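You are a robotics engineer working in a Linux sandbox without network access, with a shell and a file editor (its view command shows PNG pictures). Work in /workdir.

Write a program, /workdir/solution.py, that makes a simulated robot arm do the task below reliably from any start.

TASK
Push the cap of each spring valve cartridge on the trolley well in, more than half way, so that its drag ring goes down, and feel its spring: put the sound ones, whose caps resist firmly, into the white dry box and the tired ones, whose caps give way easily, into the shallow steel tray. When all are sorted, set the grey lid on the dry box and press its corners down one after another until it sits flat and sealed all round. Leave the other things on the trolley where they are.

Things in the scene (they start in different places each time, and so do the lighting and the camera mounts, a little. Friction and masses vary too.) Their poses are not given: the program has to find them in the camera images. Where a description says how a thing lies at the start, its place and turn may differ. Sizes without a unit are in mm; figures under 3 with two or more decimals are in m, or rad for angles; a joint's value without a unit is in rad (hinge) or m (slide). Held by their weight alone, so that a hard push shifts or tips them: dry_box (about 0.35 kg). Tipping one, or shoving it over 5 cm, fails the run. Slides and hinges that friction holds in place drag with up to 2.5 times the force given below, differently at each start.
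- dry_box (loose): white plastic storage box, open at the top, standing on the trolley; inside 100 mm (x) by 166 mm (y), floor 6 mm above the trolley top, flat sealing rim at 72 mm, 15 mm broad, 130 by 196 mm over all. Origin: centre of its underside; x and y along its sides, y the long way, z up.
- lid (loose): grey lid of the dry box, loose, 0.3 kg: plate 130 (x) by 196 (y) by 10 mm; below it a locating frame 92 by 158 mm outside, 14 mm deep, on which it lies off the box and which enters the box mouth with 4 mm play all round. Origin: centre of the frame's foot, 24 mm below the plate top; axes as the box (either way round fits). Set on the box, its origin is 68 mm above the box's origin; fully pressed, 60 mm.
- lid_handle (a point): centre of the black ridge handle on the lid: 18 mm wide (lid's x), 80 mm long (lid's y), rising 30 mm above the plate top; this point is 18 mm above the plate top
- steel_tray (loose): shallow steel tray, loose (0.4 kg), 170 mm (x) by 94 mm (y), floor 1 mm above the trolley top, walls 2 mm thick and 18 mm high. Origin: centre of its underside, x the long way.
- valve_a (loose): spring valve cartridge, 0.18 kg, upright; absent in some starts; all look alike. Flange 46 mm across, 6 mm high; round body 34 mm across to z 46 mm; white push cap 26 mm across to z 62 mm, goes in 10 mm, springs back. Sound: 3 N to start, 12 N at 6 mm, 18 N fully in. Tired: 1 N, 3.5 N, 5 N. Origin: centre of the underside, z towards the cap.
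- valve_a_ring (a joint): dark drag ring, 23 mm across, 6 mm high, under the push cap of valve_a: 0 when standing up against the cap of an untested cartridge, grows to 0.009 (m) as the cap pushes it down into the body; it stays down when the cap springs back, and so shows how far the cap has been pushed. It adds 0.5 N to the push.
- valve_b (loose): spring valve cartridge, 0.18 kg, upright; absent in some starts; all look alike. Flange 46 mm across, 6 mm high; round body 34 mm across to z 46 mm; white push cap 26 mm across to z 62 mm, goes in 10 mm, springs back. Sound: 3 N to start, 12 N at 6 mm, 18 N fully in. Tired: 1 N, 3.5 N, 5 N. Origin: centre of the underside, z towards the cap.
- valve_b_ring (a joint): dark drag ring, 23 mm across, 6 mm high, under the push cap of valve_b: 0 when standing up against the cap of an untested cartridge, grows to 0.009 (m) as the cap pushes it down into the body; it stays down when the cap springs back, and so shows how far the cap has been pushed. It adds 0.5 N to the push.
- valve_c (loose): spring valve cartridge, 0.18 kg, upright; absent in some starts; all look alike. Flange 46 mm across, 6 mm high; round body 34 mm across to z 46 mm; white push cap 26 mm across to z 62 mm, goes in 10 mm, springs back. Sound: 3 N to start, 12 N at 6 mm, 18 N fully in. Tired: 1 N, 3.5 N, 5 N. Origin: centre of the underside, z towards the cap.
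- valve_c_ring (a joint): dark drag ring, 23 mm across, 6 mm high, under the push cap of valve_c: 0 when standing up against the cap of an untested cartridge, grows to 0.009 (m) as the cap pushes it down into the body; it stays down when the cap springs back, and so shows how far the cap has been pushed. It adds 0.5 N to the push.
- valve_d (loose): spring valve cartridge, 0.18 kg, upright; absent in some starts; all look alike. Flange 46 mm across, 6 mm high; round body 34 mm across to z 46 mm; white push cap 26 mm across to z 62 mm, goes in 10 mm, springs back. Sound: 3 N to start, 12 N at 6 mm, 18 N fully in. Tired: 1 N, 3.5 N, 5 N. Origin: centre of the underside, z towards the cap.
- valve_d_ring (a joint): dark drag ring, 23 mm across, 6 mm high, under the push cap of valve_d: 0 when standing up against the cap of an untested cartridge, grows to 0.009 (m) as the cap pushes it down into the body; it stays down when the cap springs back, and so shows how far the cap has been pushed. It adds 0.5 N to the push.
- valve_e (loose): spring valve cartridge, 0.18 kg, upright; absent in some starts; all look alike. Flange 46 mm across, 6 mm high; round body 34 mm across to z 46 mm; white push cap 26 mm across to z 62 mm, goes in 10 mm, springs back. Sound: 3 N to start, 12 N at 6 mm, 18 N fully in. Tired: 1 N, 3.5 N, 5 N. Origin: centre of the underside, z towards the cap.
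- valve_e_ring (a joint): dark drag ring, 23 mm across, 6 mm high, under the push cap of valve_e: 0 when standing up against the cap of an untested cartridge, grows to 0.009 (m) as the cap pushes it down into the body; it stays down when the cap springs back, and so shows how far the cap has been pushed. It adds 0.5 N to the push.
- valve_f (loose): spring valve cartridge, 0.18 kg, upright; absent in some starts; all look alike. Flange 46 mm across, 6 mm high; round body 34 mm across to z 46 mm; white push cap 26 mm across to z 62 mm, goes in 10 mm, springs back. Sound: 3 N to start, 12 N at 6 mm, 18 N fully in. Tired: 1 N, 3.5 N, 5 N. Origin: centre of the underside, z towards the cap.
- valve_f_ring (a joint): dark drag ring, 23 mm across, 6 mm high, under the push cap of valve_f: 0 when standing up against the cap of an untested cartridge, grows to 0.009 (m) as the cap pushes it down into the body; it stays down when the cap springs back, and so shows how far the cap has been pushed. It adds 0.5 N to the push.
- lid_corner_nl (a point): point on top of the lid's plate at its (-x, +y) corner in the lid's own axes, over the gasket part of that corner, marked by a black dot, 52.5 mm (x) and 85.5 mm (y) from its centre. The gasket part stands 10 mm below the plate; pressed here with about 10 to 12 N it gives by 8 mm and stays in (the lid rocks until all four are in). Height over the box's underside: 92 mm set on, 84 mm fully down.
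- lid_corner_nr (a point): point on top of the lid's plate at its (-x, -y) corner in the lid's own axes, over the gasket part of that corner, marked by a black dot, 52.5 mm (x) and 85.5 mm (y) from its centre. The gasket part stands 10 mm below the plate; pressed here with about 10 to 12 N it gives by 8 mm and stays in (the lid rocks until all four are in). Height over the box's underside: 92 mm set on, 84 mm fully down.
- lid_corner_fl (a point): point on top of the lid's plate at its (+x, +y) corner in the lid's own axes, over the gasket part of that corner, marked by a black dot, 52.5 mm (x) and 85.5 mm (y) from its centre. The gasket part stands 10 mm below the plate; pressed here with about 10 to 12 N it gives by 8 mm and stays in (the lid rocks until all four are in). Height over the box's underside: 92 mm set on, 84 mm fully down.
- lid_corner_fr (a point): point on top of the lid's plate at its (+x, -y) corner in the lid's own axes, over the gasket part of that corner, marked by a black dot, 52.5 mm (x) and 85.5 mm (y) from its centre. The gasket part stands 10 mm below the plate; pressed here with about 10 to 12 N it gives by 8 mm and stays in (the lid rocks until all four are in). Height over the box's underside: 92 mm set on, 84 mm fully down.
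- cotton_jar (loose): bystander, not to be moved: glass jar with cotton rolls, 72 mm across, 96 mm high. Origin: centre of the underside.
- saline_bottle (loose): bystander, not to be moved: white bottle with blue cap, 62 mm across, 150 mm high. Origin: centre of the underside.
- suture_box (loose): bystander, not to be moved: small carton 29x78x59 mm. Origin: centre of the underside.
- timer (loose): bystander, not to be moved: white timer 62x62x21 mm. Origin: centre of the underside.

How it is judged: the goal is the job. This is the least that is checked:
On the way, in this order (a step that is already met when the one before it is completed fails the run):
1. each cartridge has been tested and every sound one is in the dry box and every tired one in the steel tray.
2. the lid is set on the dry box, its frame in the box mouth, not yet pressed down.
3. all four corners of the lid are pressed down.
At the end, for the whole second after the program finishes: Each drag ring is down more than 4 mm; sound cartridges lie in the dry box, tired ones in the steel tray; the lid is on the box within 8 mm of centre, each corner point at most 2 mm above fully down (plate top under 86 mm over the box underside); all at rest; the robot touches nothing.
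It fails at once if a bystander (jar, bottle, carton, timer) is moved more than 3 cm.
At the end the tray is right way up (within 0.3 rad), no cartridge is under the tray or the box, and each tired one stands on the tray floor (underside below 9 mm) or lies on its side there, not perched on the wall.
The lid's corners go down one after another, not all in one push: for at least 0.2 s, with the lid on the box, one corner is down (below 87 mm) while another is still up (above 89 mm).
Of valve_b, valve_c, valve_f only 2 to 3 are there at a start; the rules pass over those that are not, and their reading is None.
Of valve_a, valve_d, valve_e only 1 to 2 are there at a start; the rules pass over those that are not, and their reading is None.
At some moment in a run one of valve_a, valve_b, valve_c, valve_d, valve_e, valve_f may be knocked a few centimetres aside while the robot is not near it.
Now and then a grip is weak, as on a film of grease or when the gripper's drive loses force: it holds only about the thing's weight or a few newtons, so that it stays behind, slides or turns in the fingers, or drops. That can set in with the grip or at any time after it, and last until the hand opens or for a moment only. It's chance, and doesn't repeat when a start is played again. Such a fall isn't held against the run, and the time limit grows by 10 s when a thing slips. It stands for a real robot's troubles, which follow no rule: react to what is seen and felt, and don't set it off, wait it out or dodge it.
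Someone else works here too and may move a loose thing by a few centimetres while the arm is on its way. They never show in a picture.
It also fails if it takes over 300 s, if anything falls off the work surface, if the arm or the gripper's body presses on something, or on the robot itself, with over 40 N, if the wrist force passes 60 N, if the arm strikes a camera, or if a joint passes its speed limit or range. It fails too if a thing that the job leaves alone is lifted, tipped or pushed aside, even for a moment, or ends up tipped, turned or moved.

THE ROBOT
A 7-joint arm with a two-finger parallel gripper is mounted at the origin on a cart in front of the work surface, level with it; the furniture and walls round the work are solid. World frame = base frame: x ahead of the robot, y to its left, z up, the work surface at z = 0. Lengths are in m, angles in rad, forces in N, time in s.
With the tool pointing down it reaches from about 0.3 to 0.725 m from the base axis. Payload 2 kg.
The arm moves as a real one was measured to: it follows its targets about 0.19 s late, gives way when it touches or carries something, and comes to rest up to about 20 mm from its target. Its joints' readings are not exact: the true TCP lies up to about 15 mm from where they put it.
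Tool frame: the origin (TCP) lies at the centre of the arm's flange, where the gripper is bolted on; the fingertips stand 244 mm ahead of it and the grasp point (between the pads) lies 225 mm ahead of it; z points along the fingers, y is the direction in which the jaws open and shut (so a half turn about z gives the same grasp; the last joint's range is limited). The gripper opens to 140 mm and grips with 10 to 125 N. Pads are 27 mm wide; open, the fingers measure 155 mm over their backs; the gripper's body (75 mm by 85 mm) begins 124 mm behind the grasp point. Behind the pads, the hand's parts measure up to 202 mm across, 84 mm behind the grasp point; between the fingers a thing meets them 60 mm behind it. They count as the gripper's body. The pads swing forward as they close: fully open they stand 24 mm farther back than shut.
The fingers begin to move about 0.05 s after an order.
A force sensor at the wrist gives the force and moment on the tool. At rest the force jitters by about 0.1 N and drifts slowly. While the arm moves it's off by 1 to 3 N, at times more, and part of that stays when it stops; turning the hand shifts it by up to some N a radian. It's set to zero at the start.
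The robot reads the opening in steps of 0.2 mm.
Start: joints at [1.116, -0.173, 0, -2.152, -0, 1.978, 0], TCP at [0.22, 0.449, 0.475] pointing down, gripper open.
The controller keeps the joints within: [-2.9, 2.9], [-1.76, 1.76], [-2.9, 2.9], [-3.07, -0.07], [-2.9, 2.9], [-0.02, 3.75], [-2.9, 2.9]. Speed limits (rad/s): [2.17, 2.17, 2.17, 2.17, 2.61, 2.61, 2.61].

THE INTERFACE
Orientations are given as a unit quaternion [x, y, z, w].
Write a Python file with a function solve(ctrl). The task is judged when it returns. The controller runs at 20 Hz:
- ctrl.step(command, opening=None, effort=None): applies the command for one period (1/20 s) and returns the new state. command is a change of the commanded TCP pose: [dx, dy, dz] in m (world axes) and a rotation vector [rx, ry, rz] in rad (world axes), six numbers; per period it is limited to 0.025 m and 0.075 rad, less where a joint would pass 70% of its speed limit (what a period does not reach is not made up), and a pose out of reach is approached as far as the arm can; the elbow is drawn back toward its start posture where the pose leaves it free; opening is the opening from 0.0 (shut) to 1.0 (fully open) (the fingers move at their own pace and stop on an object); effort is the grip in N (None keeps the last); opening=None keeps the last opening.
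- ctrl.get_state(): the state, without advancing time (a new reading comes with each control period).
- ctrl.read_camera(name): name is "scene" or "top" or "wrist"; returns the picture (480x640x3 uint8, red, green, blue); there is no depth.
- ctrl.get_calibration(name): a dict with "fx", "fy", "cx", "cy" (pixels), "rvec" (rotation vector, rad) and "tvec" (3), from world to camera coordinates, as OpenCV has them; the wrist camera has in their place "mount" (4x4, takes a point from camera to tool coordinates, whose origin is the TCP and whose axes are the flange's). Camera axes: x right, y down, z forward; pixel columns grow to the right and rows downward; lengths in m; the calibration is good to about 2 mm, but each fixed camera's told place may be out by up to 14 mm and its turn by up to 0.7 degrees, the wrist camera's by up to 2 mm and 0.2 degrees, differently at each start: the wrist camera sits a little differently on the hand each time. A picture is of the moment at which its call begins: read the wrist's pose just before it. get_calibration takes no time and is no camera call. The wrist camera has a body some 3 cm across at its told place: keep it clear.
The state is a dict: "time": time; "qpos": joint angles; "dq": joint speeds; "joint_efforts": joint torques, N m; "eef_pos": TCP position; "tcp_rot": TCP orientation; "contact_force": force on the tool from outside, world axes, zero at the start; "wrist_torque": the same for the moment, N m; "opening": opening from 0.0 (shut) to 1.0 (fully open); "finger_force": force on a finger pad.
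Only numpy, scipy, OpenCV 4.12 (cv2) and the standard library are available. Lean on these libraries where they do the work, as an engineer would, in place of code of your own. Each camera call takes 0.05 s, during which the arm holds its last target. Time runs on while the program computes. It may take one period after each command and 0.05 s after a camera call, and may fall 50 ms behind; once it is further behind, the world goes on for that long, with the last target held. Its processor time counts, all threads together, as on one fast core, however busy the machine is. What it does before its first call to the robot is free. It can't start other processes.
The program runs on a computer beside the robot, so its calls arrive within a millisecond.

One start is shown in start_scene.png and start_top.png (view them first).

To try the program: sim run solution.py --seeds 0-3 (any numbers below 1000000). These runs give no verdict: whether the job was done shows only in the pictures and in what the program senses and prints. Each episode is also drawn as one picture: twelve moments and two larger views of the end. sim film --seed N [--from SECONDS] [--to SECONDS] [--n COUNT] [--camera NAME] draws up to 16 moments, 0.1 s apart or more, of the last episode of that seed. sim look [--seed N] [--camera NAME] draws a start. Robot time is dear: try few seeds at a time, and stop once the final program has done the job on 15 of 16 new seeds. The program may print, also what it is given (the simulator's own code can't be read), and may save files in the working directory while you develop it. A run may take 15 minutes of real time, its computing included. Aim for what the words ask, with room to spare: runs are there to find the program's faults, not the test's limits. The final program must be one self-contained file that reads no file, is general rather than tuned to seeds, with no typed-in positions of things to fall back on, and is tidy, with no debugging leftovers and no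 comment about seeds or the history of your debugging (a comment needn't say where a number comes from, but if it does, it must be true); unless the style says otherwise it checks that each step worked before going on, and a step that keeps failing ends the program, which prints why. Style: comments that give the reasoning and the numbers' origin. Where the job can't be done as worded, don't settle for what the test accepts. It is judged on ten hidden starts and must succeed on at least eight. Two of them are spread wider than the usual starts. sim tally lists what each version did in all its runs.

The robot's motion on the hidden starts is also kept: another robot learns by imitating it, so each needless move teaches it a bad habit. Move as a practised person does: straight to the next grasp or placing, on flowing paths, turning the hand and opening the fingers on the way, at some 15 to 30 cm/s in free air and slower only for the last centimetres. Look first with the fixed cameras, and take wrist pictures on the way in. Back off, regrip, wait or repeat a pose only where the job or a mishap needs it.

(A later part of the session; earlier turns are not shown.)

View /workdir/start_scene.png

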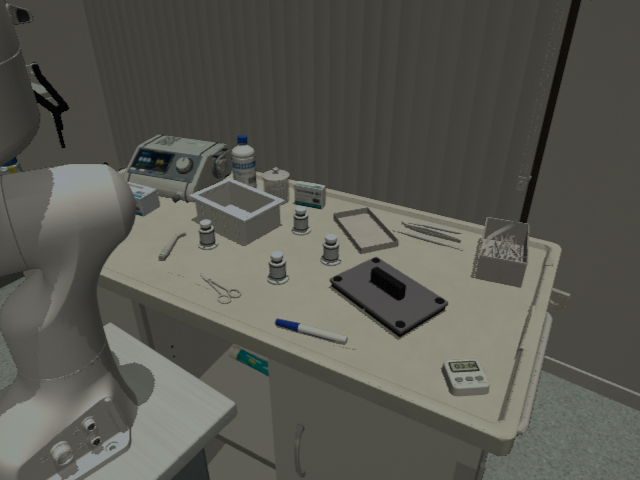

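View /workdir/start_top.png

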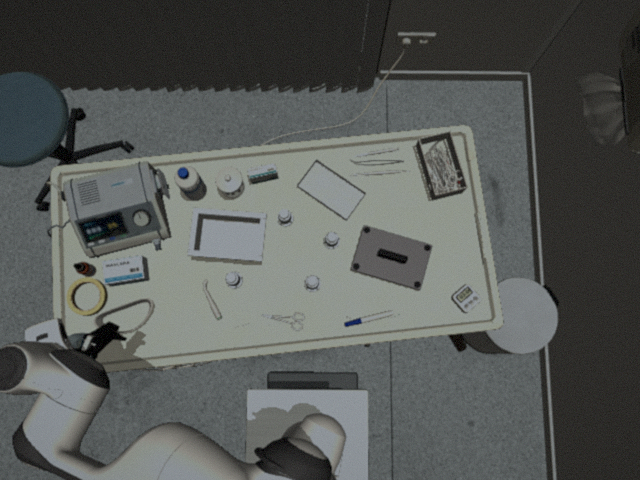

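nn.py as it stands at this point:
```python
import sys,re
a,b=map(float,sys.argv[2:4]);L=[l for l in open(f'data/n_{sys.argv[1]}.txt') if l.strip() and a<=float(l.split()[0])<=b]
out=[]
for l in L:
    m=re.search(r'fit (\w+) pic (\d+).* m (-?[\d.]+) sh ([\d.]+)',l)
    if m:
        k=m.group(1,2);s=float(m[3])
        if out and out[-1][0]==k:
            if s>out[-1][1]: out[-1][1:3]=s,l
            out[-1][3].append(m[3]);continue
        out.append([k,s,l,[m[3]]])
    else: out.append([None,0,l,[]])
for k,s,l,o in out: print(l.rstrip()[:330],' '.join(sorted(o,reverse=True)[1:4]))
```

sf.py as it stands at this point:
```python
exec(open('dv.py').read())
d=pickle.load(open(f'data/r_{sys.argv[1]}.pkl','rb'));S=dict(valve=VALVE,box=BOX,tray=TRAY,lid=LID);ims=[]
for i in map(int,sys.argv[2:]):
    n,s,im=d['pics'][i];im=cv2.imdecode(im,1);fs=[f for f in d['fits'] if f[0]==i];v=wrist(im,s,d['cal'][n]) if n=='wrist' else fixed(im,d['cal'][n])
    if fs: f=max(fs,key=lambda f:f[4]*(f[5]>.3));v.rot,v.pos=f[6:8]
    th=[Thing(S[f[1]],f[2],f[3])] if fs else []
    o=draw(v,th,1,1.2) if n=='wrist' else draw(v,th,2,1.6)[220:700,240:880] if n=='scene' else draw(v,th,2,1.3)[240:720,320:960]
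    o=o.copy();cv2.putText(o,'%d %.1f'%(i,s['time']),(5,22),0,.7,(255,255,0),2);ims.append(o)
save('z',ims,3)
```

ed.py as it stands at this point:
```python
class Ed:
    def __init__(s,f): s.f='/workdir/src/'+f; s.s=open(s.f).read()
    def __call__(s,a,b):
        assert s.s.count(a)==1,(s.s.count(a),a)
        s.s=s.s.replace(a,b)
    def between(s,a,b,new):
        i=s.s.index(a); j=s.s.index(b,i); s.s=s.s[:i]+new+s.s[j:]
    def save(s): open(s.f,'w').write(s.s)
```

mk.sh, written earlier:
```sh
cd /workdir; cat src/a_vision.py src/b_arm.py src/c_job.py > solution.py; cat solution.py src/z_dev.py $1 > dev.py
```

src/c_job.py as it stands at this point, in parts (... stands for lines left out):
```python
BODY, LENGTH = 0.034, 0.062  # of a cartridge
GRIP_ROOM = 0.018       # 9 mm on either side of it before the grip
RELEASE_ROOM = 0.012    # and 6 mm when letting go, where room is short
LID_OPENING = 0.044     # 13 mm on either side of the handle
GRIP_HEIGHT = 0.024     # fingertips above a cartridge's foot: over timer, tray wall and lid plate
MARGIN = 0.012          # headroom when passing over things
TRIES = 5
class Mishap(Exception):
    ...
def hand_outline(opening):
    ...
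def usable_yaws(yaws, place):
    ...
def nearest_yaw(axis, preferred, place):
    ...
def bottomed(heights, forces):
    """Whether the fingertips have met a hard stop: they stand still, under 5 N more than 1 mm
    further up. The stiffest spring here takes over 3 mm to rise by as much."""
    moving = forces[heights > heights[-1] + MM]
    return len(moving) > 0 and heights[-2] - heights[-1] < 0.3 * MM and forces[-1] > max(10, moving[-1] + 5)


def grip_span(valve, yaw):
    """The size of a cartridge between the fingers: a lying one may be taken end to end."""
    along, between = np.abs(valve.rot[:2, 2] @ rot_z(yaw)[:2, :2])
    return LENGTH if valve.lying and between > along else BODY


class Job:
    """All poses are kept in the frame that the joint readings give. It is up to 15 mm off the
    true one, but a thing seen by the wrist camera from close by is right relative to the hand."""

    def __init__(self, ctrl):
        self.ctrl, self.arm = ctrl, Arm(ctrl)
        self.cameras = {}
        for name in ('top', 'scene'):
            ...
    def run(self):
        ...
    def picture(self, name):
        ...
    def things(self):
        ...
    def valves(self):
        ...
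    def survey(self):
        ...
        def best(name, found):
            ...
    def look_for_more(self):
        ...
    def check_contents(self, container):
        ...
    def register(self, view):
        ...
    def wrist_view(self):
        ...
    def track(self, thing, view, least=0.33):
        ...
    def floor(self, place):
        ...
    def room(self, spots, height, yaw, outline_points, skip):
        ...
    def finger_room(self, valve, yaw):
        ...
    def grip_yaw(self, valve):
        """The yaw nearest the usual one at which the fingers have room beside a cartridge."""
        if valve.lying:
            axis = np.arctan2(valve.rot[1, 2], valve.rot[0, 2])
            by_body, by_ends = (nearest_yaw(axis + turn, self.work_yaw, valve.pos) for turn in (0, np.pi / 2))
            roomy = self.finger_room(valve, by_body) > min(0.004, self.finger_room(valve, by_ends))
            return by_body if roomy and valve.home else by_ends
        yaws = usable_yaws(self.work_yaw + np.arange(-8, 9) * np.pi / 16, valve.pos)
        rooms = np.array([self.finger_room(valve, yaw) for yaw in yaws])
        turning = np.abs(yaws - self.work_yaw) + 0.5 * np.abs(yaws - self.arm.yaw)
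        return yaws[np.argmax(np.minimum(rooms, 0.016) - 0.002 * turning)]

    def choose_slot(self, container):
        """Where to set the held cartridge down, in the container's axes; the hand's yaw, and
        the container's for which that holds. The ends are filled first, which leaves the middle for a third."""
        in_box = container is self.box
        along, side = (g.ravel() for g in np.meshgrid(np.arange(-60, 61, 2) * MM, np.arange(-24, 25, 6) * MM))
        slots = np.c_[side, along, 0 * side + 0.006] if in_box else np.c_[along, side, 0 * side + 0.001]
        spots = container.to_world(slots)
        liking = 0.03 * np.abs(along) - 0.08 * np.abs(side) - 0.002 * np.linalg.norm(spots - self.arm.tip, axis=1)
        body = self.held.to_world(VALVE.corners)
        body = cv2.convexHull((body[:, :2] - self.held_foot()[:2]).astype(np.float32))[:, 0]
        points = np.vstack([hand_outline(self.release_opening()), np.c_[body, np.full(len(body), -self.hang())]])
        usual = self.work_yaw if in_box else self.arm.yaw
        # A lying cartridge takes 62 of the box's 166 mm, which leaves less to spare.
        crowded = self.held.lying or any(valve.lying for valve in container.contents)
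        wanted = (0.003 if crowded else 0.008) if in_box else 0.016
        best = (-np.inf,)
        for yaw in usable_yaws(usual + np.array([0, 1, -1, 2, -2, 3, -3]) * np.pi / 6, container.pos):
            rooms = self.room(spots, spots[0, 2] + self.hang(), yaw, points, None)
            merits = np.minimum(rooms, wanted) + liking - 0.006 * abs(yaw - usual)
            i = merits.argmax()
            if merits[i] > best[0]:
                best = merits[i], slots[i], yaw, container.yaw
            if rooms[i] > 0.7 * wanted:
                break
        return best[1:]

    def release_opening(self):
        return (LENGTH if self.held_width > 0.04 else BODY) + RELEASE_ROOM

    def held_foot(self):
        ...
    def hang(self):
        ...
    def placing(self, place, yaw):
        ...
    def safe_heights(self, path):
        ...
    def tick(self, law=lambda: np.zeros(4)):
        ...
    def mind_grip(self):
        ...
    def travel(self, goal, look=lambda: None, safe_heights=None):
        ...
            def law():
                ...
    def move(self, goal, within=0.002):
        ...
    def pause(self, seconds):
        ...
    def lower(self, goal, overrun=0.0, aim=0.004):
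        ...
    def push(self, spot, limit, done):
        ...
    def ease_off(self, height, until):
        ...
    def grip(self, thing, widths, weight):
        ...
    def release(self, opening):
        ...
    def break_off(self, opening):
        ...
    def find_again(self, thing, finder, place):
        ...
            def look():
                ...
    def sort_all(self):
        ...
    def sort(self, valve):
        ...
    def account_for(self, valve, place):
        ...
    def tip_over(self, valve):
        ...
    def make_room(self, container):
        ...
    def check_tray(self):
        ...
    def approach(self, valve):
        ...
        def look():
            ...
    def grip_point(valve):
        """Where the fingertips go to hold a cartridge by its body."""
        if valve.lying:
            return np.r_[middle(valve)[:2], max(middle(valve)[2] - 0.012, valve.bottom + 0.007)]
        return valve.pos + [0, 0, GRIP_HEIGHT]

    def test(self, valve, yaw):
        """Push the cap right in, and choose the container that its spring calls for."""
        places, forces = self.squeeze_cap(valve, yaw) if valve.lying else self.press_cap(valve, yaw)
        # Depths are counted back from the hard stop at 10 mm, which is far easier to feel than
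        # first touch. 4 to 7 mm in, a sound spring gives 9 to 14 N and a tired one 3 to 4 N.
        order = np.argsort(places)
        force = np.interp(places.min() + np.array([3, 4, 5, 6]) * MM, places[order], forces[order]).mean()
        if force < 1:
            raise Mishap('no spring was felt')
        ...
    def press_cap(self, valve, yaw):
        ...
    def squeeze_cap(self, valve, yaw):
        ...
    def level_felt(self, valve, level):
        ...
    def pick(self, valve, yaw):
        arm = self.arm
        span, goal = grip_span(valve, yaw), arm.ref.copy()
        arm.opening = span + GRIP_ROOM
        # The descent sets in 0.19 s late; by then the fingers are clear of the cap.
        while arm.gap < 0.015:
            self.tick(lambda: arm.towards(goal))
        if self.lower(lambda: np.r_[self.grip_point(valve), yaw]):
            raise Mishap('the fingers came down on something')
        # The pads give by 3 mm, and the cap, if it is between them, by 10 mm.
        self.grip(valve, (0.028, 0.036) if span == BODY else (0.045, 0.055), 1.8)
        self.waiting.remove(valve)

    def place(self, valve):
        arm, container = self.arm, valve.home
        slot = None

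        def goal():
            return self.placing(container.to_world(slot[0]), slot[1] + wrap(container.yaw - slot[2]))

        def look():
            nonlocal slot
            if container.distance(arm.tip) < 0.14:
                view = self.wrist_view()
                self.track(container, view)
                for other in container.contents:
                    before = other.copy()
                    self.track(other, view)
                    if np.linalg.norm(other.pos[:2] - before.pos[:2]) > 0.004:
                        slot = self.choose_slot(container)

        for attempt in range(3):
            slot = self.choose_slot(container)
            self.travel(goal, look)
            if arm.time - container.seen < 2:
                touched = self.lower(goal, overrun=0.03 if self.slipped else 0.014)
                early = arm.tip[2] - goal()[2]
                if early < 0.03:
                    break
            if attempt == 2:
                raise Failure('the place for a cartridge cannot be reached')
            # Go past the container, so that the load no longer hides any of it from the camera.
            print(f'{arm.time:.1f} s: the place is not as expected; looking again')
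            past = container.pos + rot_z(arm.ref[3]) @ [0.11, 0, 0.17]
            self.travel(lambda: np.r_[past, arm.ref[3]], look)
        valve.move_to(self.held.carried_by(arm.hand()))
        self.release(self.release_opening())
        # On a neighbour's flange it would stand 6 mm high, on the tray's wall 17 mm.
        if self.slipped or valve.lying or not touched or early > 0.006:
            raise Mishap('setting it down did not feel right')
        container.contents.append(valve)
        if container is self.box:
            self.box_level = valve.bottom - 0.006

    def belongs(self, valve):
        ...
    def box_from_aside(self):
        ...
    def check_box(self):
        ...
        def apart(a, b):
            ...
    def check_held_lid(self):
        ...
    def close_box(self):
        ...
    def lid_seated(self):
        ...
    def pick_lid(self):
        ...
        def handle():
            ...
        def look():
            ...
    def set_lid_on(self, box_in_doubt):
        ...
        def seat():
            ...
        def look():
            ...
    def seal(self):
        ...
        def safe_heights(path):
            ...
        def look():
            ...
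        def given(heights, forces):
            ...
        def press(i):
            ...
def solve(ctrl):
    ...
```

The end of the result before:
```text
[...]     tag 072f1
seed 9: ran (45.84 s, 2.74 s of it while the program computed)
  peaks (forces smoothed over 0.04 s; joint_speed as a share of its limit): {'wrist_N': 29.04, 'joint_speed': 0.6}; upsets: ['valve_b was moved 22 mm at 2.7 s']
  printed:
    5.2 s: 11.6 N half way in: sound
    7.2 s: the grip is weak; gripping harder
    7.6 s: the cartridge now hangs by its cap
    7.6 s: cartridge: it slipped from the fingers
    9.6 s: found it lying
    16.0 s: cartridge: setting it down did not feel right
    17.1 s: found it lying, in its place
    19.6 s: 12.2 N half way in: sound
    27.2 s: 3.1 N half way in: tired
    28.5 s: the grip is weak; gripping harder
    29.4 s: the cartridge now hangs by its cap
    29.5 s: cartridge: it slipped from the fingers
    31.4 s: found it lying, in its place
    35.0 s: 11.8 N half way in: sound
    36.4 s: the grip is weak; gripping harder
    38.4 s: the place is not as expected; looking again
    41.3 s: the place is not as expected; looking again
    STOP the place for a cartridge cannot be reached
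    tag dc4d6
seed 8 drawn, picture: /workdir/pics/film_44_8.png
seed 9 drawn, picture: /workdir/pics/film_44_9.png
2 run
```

```bash
cd /workdir; python3 nn.py 072f1 7 12.2 | cut -c1-170; echo; python3 nn.py dc4d6 35 60 | cut -c1-170; python3 sf.py 072f1 8 13 17; cp pics/z.png pics/z1.png;  python3 sf.py dc4d6 $(python3 nn.py dc4d6 36.5 45 | grep -o 'pic [0-9]*' | cut -c5- | uniq | awk 'NR%4==0' | head -6); python3 -c "
import cv2,numpy as np
cv2.imwrite('pics/z.png',np.vstack([cv2.imread('pics/z1.png'),cv2.imread('pics/z.png')]))"
```

View /workdir/pics/z.png

```text
7.13 account_for 
7.13 find_again 
7.53 travel None err [ 0.7  2.3 -1.8  0.5] 
7.98    fit valve pic 8 wrist [507.3  79.9  11.5] yaw -0.000 [-1.8 -1.2] m 0.65 sh 0.44 tip [598.8  29.5 153.3] 0.61 0.58 0.47
8.66    fit valve pic 9 wrist [569.7  40.2  30. ] yaw 1.449 [-432.8 -894.6] m 0.54 sh 0.95 tip [602.   29.3 153.2] 
8.66 approach 
8.66 grip_yaw -0.4505765126915726 
8.86    fit valve pic 10 wrist [569.8  40.   29.9] yaw 1.489 [-432.9 -895.6] m 0.54 sh 0.93 tip [601.8  29.3 153.5] 0.08 0.04 0.00
8.86 grip_yaw -0.4503257433377832 
9.16    fit valve pic 11 wrist [506.7  81.7   6. ] yaw -0.000 [-0. -0.] m 0.68 sh 0.38 tip [596.3  26.5 154.9] 0.53
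9.16 grip_yaw -0.45487679961569194 
9.46    fit valve pic 12 wrist [570.5  40.1  29.8] yaw 1.395 [-441.  -888.9] m 0.53 sh 0.98 tip [590.8  24.3 154.9] 0.53
9.46 grip_yaw -0.4590087462787138 
9.76    fit valve pic 13 wrist [570.8  39.7  29.9] yaw 1.394 [-440.  -887.8] m 0.54 sh 1.00 tip [584.5  21.6 154.3] 0.51
9.76 grip_yaw -0.459793440669479 
10.06    fit valve pic 14 wrist [507.6  80.7   7.6] yaw 0.000 [-0.  0.] m 0.56 sh 1.00 tip [576.6  17.7 155.6] 0.52
10.06 grip_yaw -0.46329350982518536 
10.36    fit valve pic 15 wrist [569.7  39.2  30. ] yaw 1.395 [-446.5 -886.3] m 0.55 sh 1.00 tip [569.9  15.5 153.2] 0.46
10.36 grip_yaw -0.46565343998381126 
10.66    fit valve pic 16 wrist [570.5  38.4  30. ] yaw 1.422 [-447.3 -886.5] m 0.57 sh 1.00 tip [562.   13.7 135.1] 0.38
10.66 grip_yaw -0.4668158485219509 
10.96    fit valve pic 17 wrist [570.4  38.7  29.6] yaw 1.406 [-440.5 -888.5] m 0.62 sh 1.00 tip [557.2  10.2 111.3] 0.32
10.96 grip_yaw -0.46219538767995516 
10.96 travel None err [ 0.  -1.9 97.4 60.5] 
10.96 pick 
11.36 lower True err [-0.5 -0.8 58.7  4.4] 
11.41 account_for 
12.11 travel None err [-6.3 -9.9  2.9 -2.1] 
12.16    fit valve pic 18 wrist [570.3  39.4  29.5] yaw 1.405 [-429.1 -893.5] m 0.70 sh 1.00 tip [564.1  28.9  99. ] 
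12.16 approach 
12.16 grip_yaw -0.4477154580209133 

35.05 check_contents 
35.10    fit box pic 49 top [ 590.  -344.8    6.5] yaw 0.072 [-12.2  20. ] m 0.45 sh 0.97 tip [ 520.2 -129.3   70.3] 
35.10 spot pic 49 [(0.52, [0.0, 0.0])] 
35.10 pick 
35.90 lower False err [ 1.6  0.5  3.2 -4.6] 
36.10 grip gap 31.0 [  1.1  -2.4 268.9] 
36.10 place 
36.10 choose_slot (array([  0., -54.,   6.]), np.float64(1.6476555788395477)) 
36.30    fit box pic 50 wrist [ 567.8 -347.7    6.5] yaw 0.203 [-14.7  18.2] m 0.21 sh 0.15 tip [ 520.9 -129.9   32.5] 0.11 0.00
36.30    fit valve pic 50 wrist [ 523.6 -285.6   36.9] yaw -1.803 [196.8 966.2] m 0.04 sh 0.52 tip [ 520.9 -129.9   32.5] 0.00 0.00 -0.01
36.60    fit box pic 51 wrist [ 582.6 -348.9    7.2] yaw 0.104 [-12.9  18.7] m 0.75 sh 0.12 tip [ 519.4 -131.5   67.2] 0.52 0.21
36.60    fit valve pic 51 wrist [ 533.9 -308.    36.9] yaw -1.744 [136.8 979.6] m 0.01 sh 0.37 tip [ 519.4 -131.5   67.2] 0.01 0.00 0.00
36.90    fit box pic 52 wrist [ 582.3 -353.4   10.9] yaw 0.061 [-11.2  20.1] m 0.89 sh 0.26 tip [ 531.1 -174.3  130.8] 0.29
36.90    fit valve pic 52 wrist [ 563.4 -345.9   12.5] yaw -0.385 [1.3 2.1] m 0.20 sh 0.17 tip [ 531.1 -174.3  130.8] 0.18 0.11 0.01
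37.25    fit box pic 53 wrist [ 582.5 -353.3    9.3] yaw 0.062 [-10.2  16.9] m 0.92 sh 0.65 tip [ 545.3 -251.4  143.9] 
37.25    fit valve pic 53 wrist [ 585.3 -411.3   14.9] yaw -0.386 [ 2.8 -0.5] m 0.62 sh 0.33 tip [ 545.3 -251.4  143.9] 0.46
37.55    fit box pic 54 wrist [ 582.1 -352.8    8.4] yaw 0.063 [-10.3  17.7] m 0.87 sh 0.71 tip [ 565.9 -326.2  148.6] 0.63
37.55    fit valve pic 54 wrist [ 585.2 -410.8   15.2] yaw -0.385 [ 3.  -0.4] m 0.47 sh 1.00 tip [ 565.9 -326.2  148.6] 0.20 0.10
37.85    fit box pic 55 wrist [ 582.2 -352.3    6.7] yaw 0.064 [-9.3 20.6] m 0.59 sh 0.53 tip [ 579.9 -386.7  144. ] 0.50
37.90    fit valve pic 55 wrist [ 585.  -407.9   13.7] yaw -0.384 [3.6 1.2] m 0.55 sh 0.79 tip [ 579.9 -386.7  144. ] 0.20 0.20 -0.17
37.95 travel None err [-1.5 10.7 97.4 14.4] 
38.35 lower True err [ 1.3 -0.8 68.1 -3.4] 
38.55    fit box pic 56 wrist [ 582.5 -352.5    7.8] yaw 0.062 [-8.2 16.5] m 0.49 sh 0.37 tip [ 589.7 -408.3  103.8] 
38.55    fit valve pic 56 wrist [ 579.3 -336.8   37.3] yaw -1.581 [-38.8 985.1] m 0.37 sh 0.83 tip [ 589.7 -408.3  103.8] 0.11 0.09 0.00
38.85    fit box pic 57 wrist [ 582.2 -351.5    7.3] yaw 0.063 [-8.7 21.8] m 0.58 sh 0.50 tip [ 590.3 -397.   141.6] 0.45
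38.85    fit valve pic 57 wrist [ 584.4 -407.2   14.3] yaw -0.385 [4.6 2.9] m 0.58 sh 0.72 tip [ 590.3 -397.   141.6] 0.20 0.01
39.15    fit box pic 58 wrist [ 581.5 -351.7    8.4] yaw 0.063 [-7.4 21. ] m 0.85 sh 0.65 tip [ 596.5 -335.4  179. ] 0.61
39.20    fit valve pic 58 wrist [ 586.9 -407.1   14.4] yaw -0.385 [5.8 2.9] m 0.40 sh 1.00 tip [ 596.5 -335.4  179. ] 0.20 0.01 -0.03
39.50    fit box pic 59 wrist [ 581.4 -352.9    9.1] yaw 0.063 [-8.4 20.2] m 0.91 sh 0.71 tip [ 579.6 -263.5  189.8] 
39.50    fit valve pic 59 wrist [ 579.  -337.5   38.8] yaw -1.566 [-61.2 986. ] m 0.66 sh 1.00 tip [ 579.6 -263.5  189.8] 0.40
39.65    fit box pic 60 wrist [ 581.7 -352.7    9.1] yaw 0.063 [-8.7 19.9] m 0.91 sh 0.72 tip [ 575.8 -256.7  184.7] 0.59
39.65    fit valve pic 60 wrist [ 579.3 -337.4   39. ] yaw -1.563 [-59.4 986.1] m 0.66 sh 1.00 tip [ 575.8 -256.7  184.7] 0.48
39.65 travel None err [  2.1 -13.8   7.2  -1.8] 
39.71 choose_slot (array([  0., -56.,   6.]), np.float64(1.6476555788395477)) 
39.91    fit box pic 61 wrist [ 581.7 -353.     9.4] yaw 0.063 [-8.8 20.2] m 0.91 sh 0.68 tip [ 576.5 -245.1  180.1] 0.64
39.91    fit valve pic 61 wrist [ 579.1 -337.6   39.3] yaw -1.564 [-53.6 986. ] m 0.66 sh 1.00 tip [ 576.5 -245.1  180.1] 0.62
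40.21    fit box pic 62 wrist [ 581.6 -355.4    9. ] yaw 0.063 [-8.5 20.9] m 0.91 sh 0.84 tip [ 574.6 -286.5  183.5] 
40.21    fit valve pic 62 wrist [ 579.2 -339.2   39.3] yaw -1.563 [-59.5 988.9] m 0.38 sh 0.91 tip [ 574.6 -286.5  183.5] 0.36
40.51    fit box pic 63 wrist [ 582.  -353.4    6.5] yaw 0.064 [-8.2 22.7] m 0.88 sh 0.57 tip [ 579.3 -368.4  161.6] 0.63
40.56    fit valve pic 63 wrist [ 585.3 -409.4   13.7] yaw -0.385 [5.  3.6] m 0.40 sh 1.00 tip [ 579.3 -368.4  161.6] 0.00 -0.15 -0.04
40.81    fit box pic 64 wrist [ 582.  -352.4    6.6] yaw 0.064 [-7.6 23.7] m 0.59 sh 0.49 tip [ 589.2 -399.3  139.4] 0.47
40.86    fit valve pic 64 wrist [ 584.7 -408.2   14.5] yaw -0.384 [5.4 4.6] m 0.71 sh 0.66 tip [ 589.2 -399.3  139.4] 0.20
40.86 travel None err [ 1.3 10.7 99.9 -2.1] 
41.26 lower True err [ 0.1  0.  60.9  0.1] 
41.46    fit box pic 65 wrist [ 582.5 -353.6    7.1] yaw 0.062 [-7.  22.6] m 0.45 sh 0.38 tip [ 588.1 -410.   101.7] 0.27
41.46    fit valve pic 65 wrist [ 579.3 -336.8   36.7] yaw -1.568 [-40.5 986.5] m 0.42 sh 0.86 tip [ 588.1 -410.   101.7] 0.11 0.10 0.00
41.81    fit box pic 66 wrist [ 582.  -352.3    7.5] yaw 0.063 [-7.2 23.1] m 0.63 sh 0.47 tip [ 588.5 -407.6  134.3] 
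41.81    fit valve pic 66 wrist [ 584.5 -407.7   14.1] yaw -0.385 [6.1 4.9] m 0.71 sh 0.25 tip [ 588.5 -407.6  134.3] 0.45 0.21
42.11    fit box pic 67 wrist [ 581.6 -350.8    7.7] yaw 0.063 [-7.1 23.3] m 0.87 sh 0.51 tip [ 597.6 -367.7  175. ] 0.60
42.16    fit valve pic 67 wrist [ 582.8 -407.9   13.9] yaw -0.385 [6.3 5.2] m 0.42 sh 1.00 tip [ 597.6 -367.7  175. ] 0.07 0.00 -0.01
42.46    fit box pic 68 wrist [ 581.2 -352.8    8.7] yaw 0.063 [-8.3 24.9] m 0.89 sh 0.88 tip [ 582.2 -279.5  189.6] 
42.46    fit valve pic 68 wrist [ 578.8 -337.5   38.8] yaw -1.544 [-57.3 986.5] m 0.57 sh 0.99 tip [ 582.2 -279.5  189.6] 0.48
42.71    fit box pic 69 wrist [ 581.7 -352.7    9.2] yaw 0.063 [-8.9 22.4] m 0.91 sh 0.71 tip [ 575.1 -258.   183.1] 0.59
42.71    fit valve pic 69 wrist [ 579.3 -337.3   38.9] yaw -1.521 [-63.8 985.8] m 0.65 sh 1.00 tip [ 575.1 -258.   183.1] 0.50
42.71 travel None err [  1.7 -14.3   5.8  -1.3] 
42.77 choose_slot (array([  0., -58.,   6.]), np.float64(1.6476555788395477)) 
42.97    fit box pic 70 wrist [ 581.7 -353.1    9.5] yaw 0.063 [-9.2 21.2] m 0.91 sh 0.68 tip [ 576.3 -243.7  181.9] 0.64
42.97    fit valve pic 70 wrist [ 579.2 -337.6   39.3] yaw -1.523 [-57.1 985.8] m 0.65 sh 1.00 tip [ 576.3 -243.7  181.9] 0.63
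43.27    fit box pic 71 wrist [ 581.7 -355.5    9. ] yaw 0.063 [-8.5 22.7] m 0.91 sh 0.84 tip [ 572.6 -289.4  181.8] 
43.27    fit valve pic 71 wrist [ 579.  -339.2   39.3] yaw -1.535 [-51.7 989.3] m 0.38 sh 0.87 tip [ 572.6 -289.4  181.8] 0.37
43.57    fit box pic 72 wrist [ 582.  -353.7    6.4] yaw 0.063 [-8.3 24.9] m 0.88 sh 0.56 tip [ 578.9 -368.1  162.3] 0.63
43.57    fit valve pic 72 wrist [ 585.3 -409.6   13.9] yaw -0.385 [4.9 5.6] m 0.39 sh 1.00 tip [ 578.9 -368.1  162.3] 0.08 0.00
43.92    fit box pic 73 wrist [ 582.1 -352.6    6.7] yaw 0.062 [-7.3 24.5] m 0.60 sh 0.49 tip [ 588.8 -404.2  138.2] 0.43
43.92    fit valve pic 73 wrist [ 584.7 -408.5   14.1] yaw -0.385 [5.5 6. ] m 0.72 sh 0.42 tip [ 588.8 -404.2  138.2] 0.43
43.92 travel None err [ 0.8  8.  98.5 -0.6] 
44.32 lower True err [ 0.1  1.  63.1 -0.1]
```

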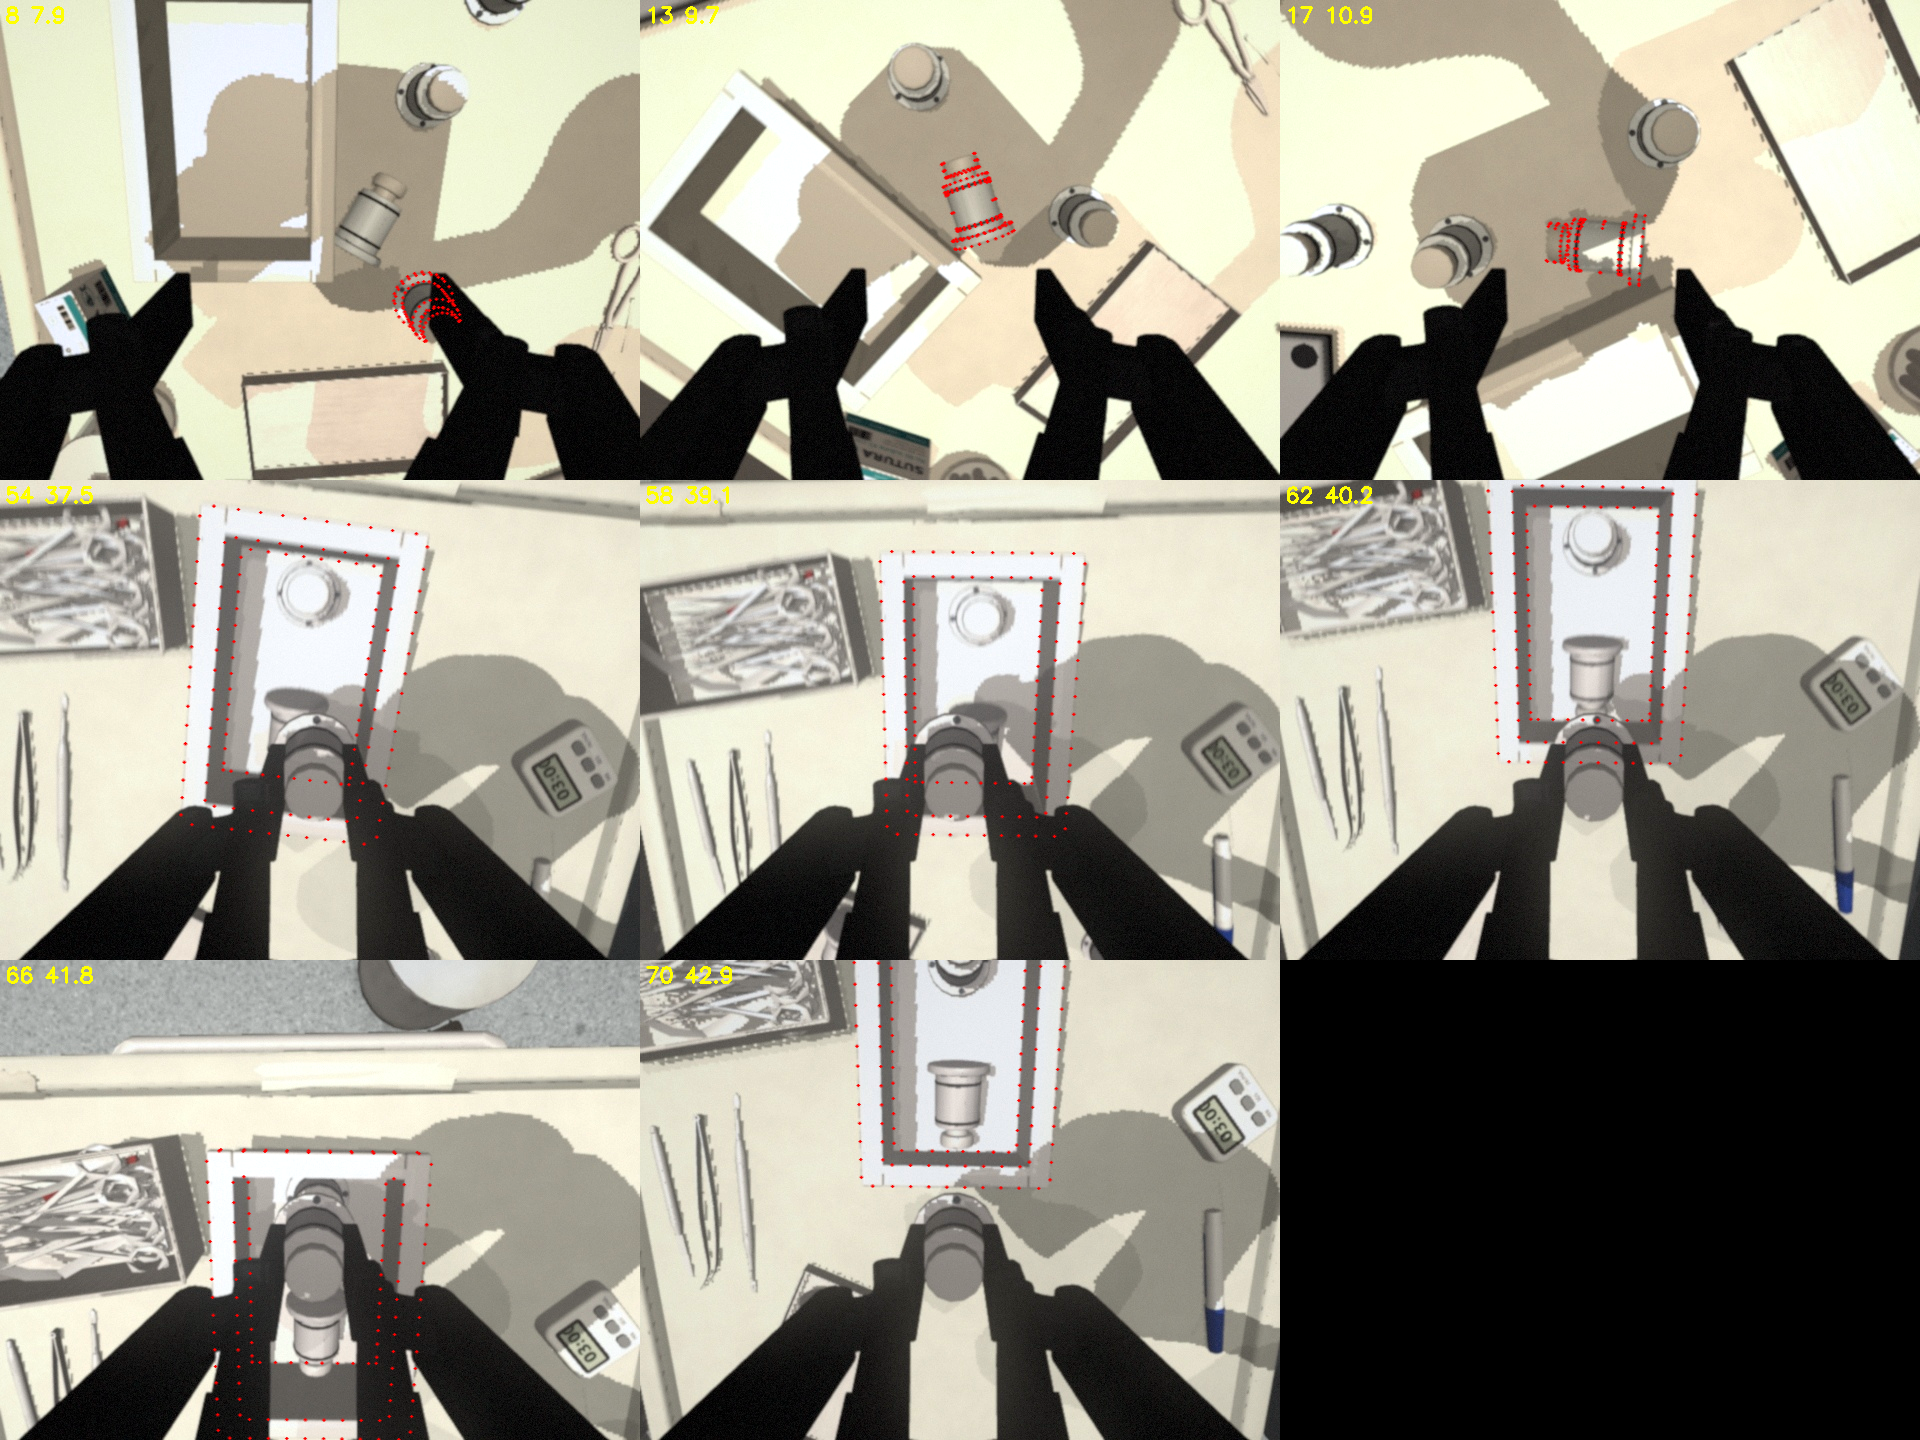

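```bash
cd /workdir; cat > e7.py <<'E'
from ed import Ed
e=Ed('c_job.py')
e.between("def grip_span(","class Job:",'''def grip_span(valve, yaw):
    """The size of a cartridge between the fingers; for a lying one it depends on their yaw."""
    if not valve.lying:
        return BODY
    along, between = np.abs((valve.to_world(VALVE.corners) - middle(valve))[:, :2] @ rot_z(yaw)[:2, :2]).T
    return 2 * between[along < 0.02].max()


''')
e.between("""        if valve.lying:
            axis = np.arctan2""","    def choose_slot(",'''        if valve.lying:
            # Best across the body, else end to end, which an untested one needs. Next to a wall
            # the fingers come down askew, and turn it in line as they close.
            turns = np.array([0, 1, -1, 2, -2, 3, -3, 6, 5, -5] if valve.home else [6, 5, -5]) * np.pi / 12
            axis = np.arctan2(valve.rot[1, 2], valve.rot[0, 2])
            yaws = [nearest_yaw(axis + turn, self.arm.yaw, valve.pos) for turn in turns]
            costs = 0.004 * np.abs(wrap(turns, np.pi / 2)) + 0.001 * np.abs(turns)
        else:
            yaws = usable_yaws(self.work_yaw + np.arange(-8, 9) * np.pi / 16, valve.pos)
            costs = 0.002 * np.abs(yaws - self.work_yaw) + 0.001 * np.abs(yaws - self.arm.yaw)
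        rooms = [self.finger_room(valve, yaw) for yaw in yaws]
        return yaws[np.argmax(np.minimum(rooms, 0.008 if valve.lying else 0.016) - costs)]

''')
e("""        body = cv2.convexHull((body[:, :2] - self.held_foot()[:2]).astype(np.float32))[:, 0]
""","""        body = cv2.convexHull((body[:, :2] - self.held_foot()[:2]).astype(np.float32))[:, 0]
        body = np.vstack([body, body / 2])
""")
e("""        self.grip(valve, (0.028, 0.036) if span == BODY else (0.045, 0.055), 1.8)
""","""        self.grip(valve, (0.028, 0.055 if valve.lying else 0.036), 1.8)
        if valve.lying:
            askew = np.arctan2(self.held.rot[1, 2], self.held.rot[0, 2]) - np.pi / 2 * (arm.gap > 0.045)
            turn, centre = rot_z(-wrap(askew, np.pi)), middle(self.held)
            self.held = Thing(VALVE, centre + turn @ (self.held.pos - centre), turn @ self.held.rot)
""")
e("""        span, goal = grip_span(valve, yaw), arm.ref.copy()
        arm.opening = span + GRIP_ROOM
""","""        arm.opening, goal = grip_span(valve, yaw) + GRIP_ROOM, arm.ref.copy()
""")
e("(LENGTH if self.held_width > 0.04 else BODY) + RELEASE_ROOM","(LENGTH if self.held_width > 0.04 else BODY) + RELEASE_ROOM")
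e("""        if self.slipped or valve.lying or not touched or early > 0.006:
            raise Mishap('setting it down did not feel right')""","""        if self.slipped or valve.lying or not touched or early > 0.006:
            raise Mishap('it may not rest where it should')""")
e.save()
E
python3 e7.py; sh mk.sh src/drop2.py; sim run dev.py --seeds 8-9
```

```text
seed 8: ran (73.93 s, 12.12 s of it while the program computed)
  peaks (forces smoothed over 0.04 s; joint_speed as a share of its limit): {'wrist_N': 28.92, 'joint_speed': 0.56}; upsets: ['valve_b was moved 16 mm at 12.4 s', 'valve_d knocked at 17.2 s']
  printed:
    4.3 s: 11.7 N half way in: sound
    6.3 s: the grip is weak; gripping harder
    6.7 s: the cartridge now hangs by its cap
    6.8 s: cartridge: it slipped from the fingers
    11.1 s: found it lying
    15.6 s: 5.5 N half way in: tired
    20.1 s: cartridge: it may not rest where it should
    20.8 s: found it lying, in its place
    25.2 s: 10.7 N half way in: sound
    30.3 s: cartridge: it is not where it was
    32.4 s: found it lying
    37.2 s: 13.1 N half way in: sound
    38.4 s: the grip is weak; gripping harder
    40.3 s: cartridge: it may not rest where it should
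    41.3 s: found it lying, in its place
    44.2 s: 11.1 N half way in: sound
    49.9 s: cartridge: it may not rest where it should
    50.9 s: found it lying, in its place
    55.5 s: cartridge: it may not rest where it should
    STOP a cartridge is lost
    tag 072f1
seed 9: ran (79.12 s, 5.27 s of it while the program computed)
  peaks (forces smoothed over 0.04 s; joint_speed as a share of its limit): {'wrist_N': 28.83, 'joint_speed': 0.6}; upsets: ['valve_b was moved 22 mm at 2.5 s', 'valve_f knocked at 45.1 s']
  printed:
    5.1 s: 11.5 N half way in: sound
    7.0 s: the grip is weak; gripping harder
    7.5 s: the cartridge now hangs by its cap
    7.5 s: cartridge: it slipped from the fingers
    9.5 s: found it lying
    15.9 s: cartridge: it may not rest where it should
    16.9 s: found it lying, in its place
    19.5 s: 11.7 N half way in: sound
    27.1 s: 3.0 N half way in: tired
    28.9 s: the grip is weak; gripping harder
    29.3 s: the cartridge now hangs by its cap
    29.4 s: cartridge: it slipped from the fingers
    31.4 s: found it lying
    35.4 s: cartridge: it may not rest where it should
    36.0 s: found it lying, in its place
    38.8 s: 11.2 N half way in: sound
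    42.5 s: cartridge: it may not rest where it should
    47.5 s: found it upright, in its place
    50.5 s: 3.7 N half way in: tired
    57.9 s: the grip is weak; gripping harder
    58.5 s: lid: it slipped from the fingers
    76.9 s: sealed; the corners stopped within 1.9 mm of one height
    tag dc4d6
seed 8 drawn, picture: /workdir/pics/film_46_8.png
seed 9 drawn, picture: /workdir/pics/film_46_9.png
2 run
```

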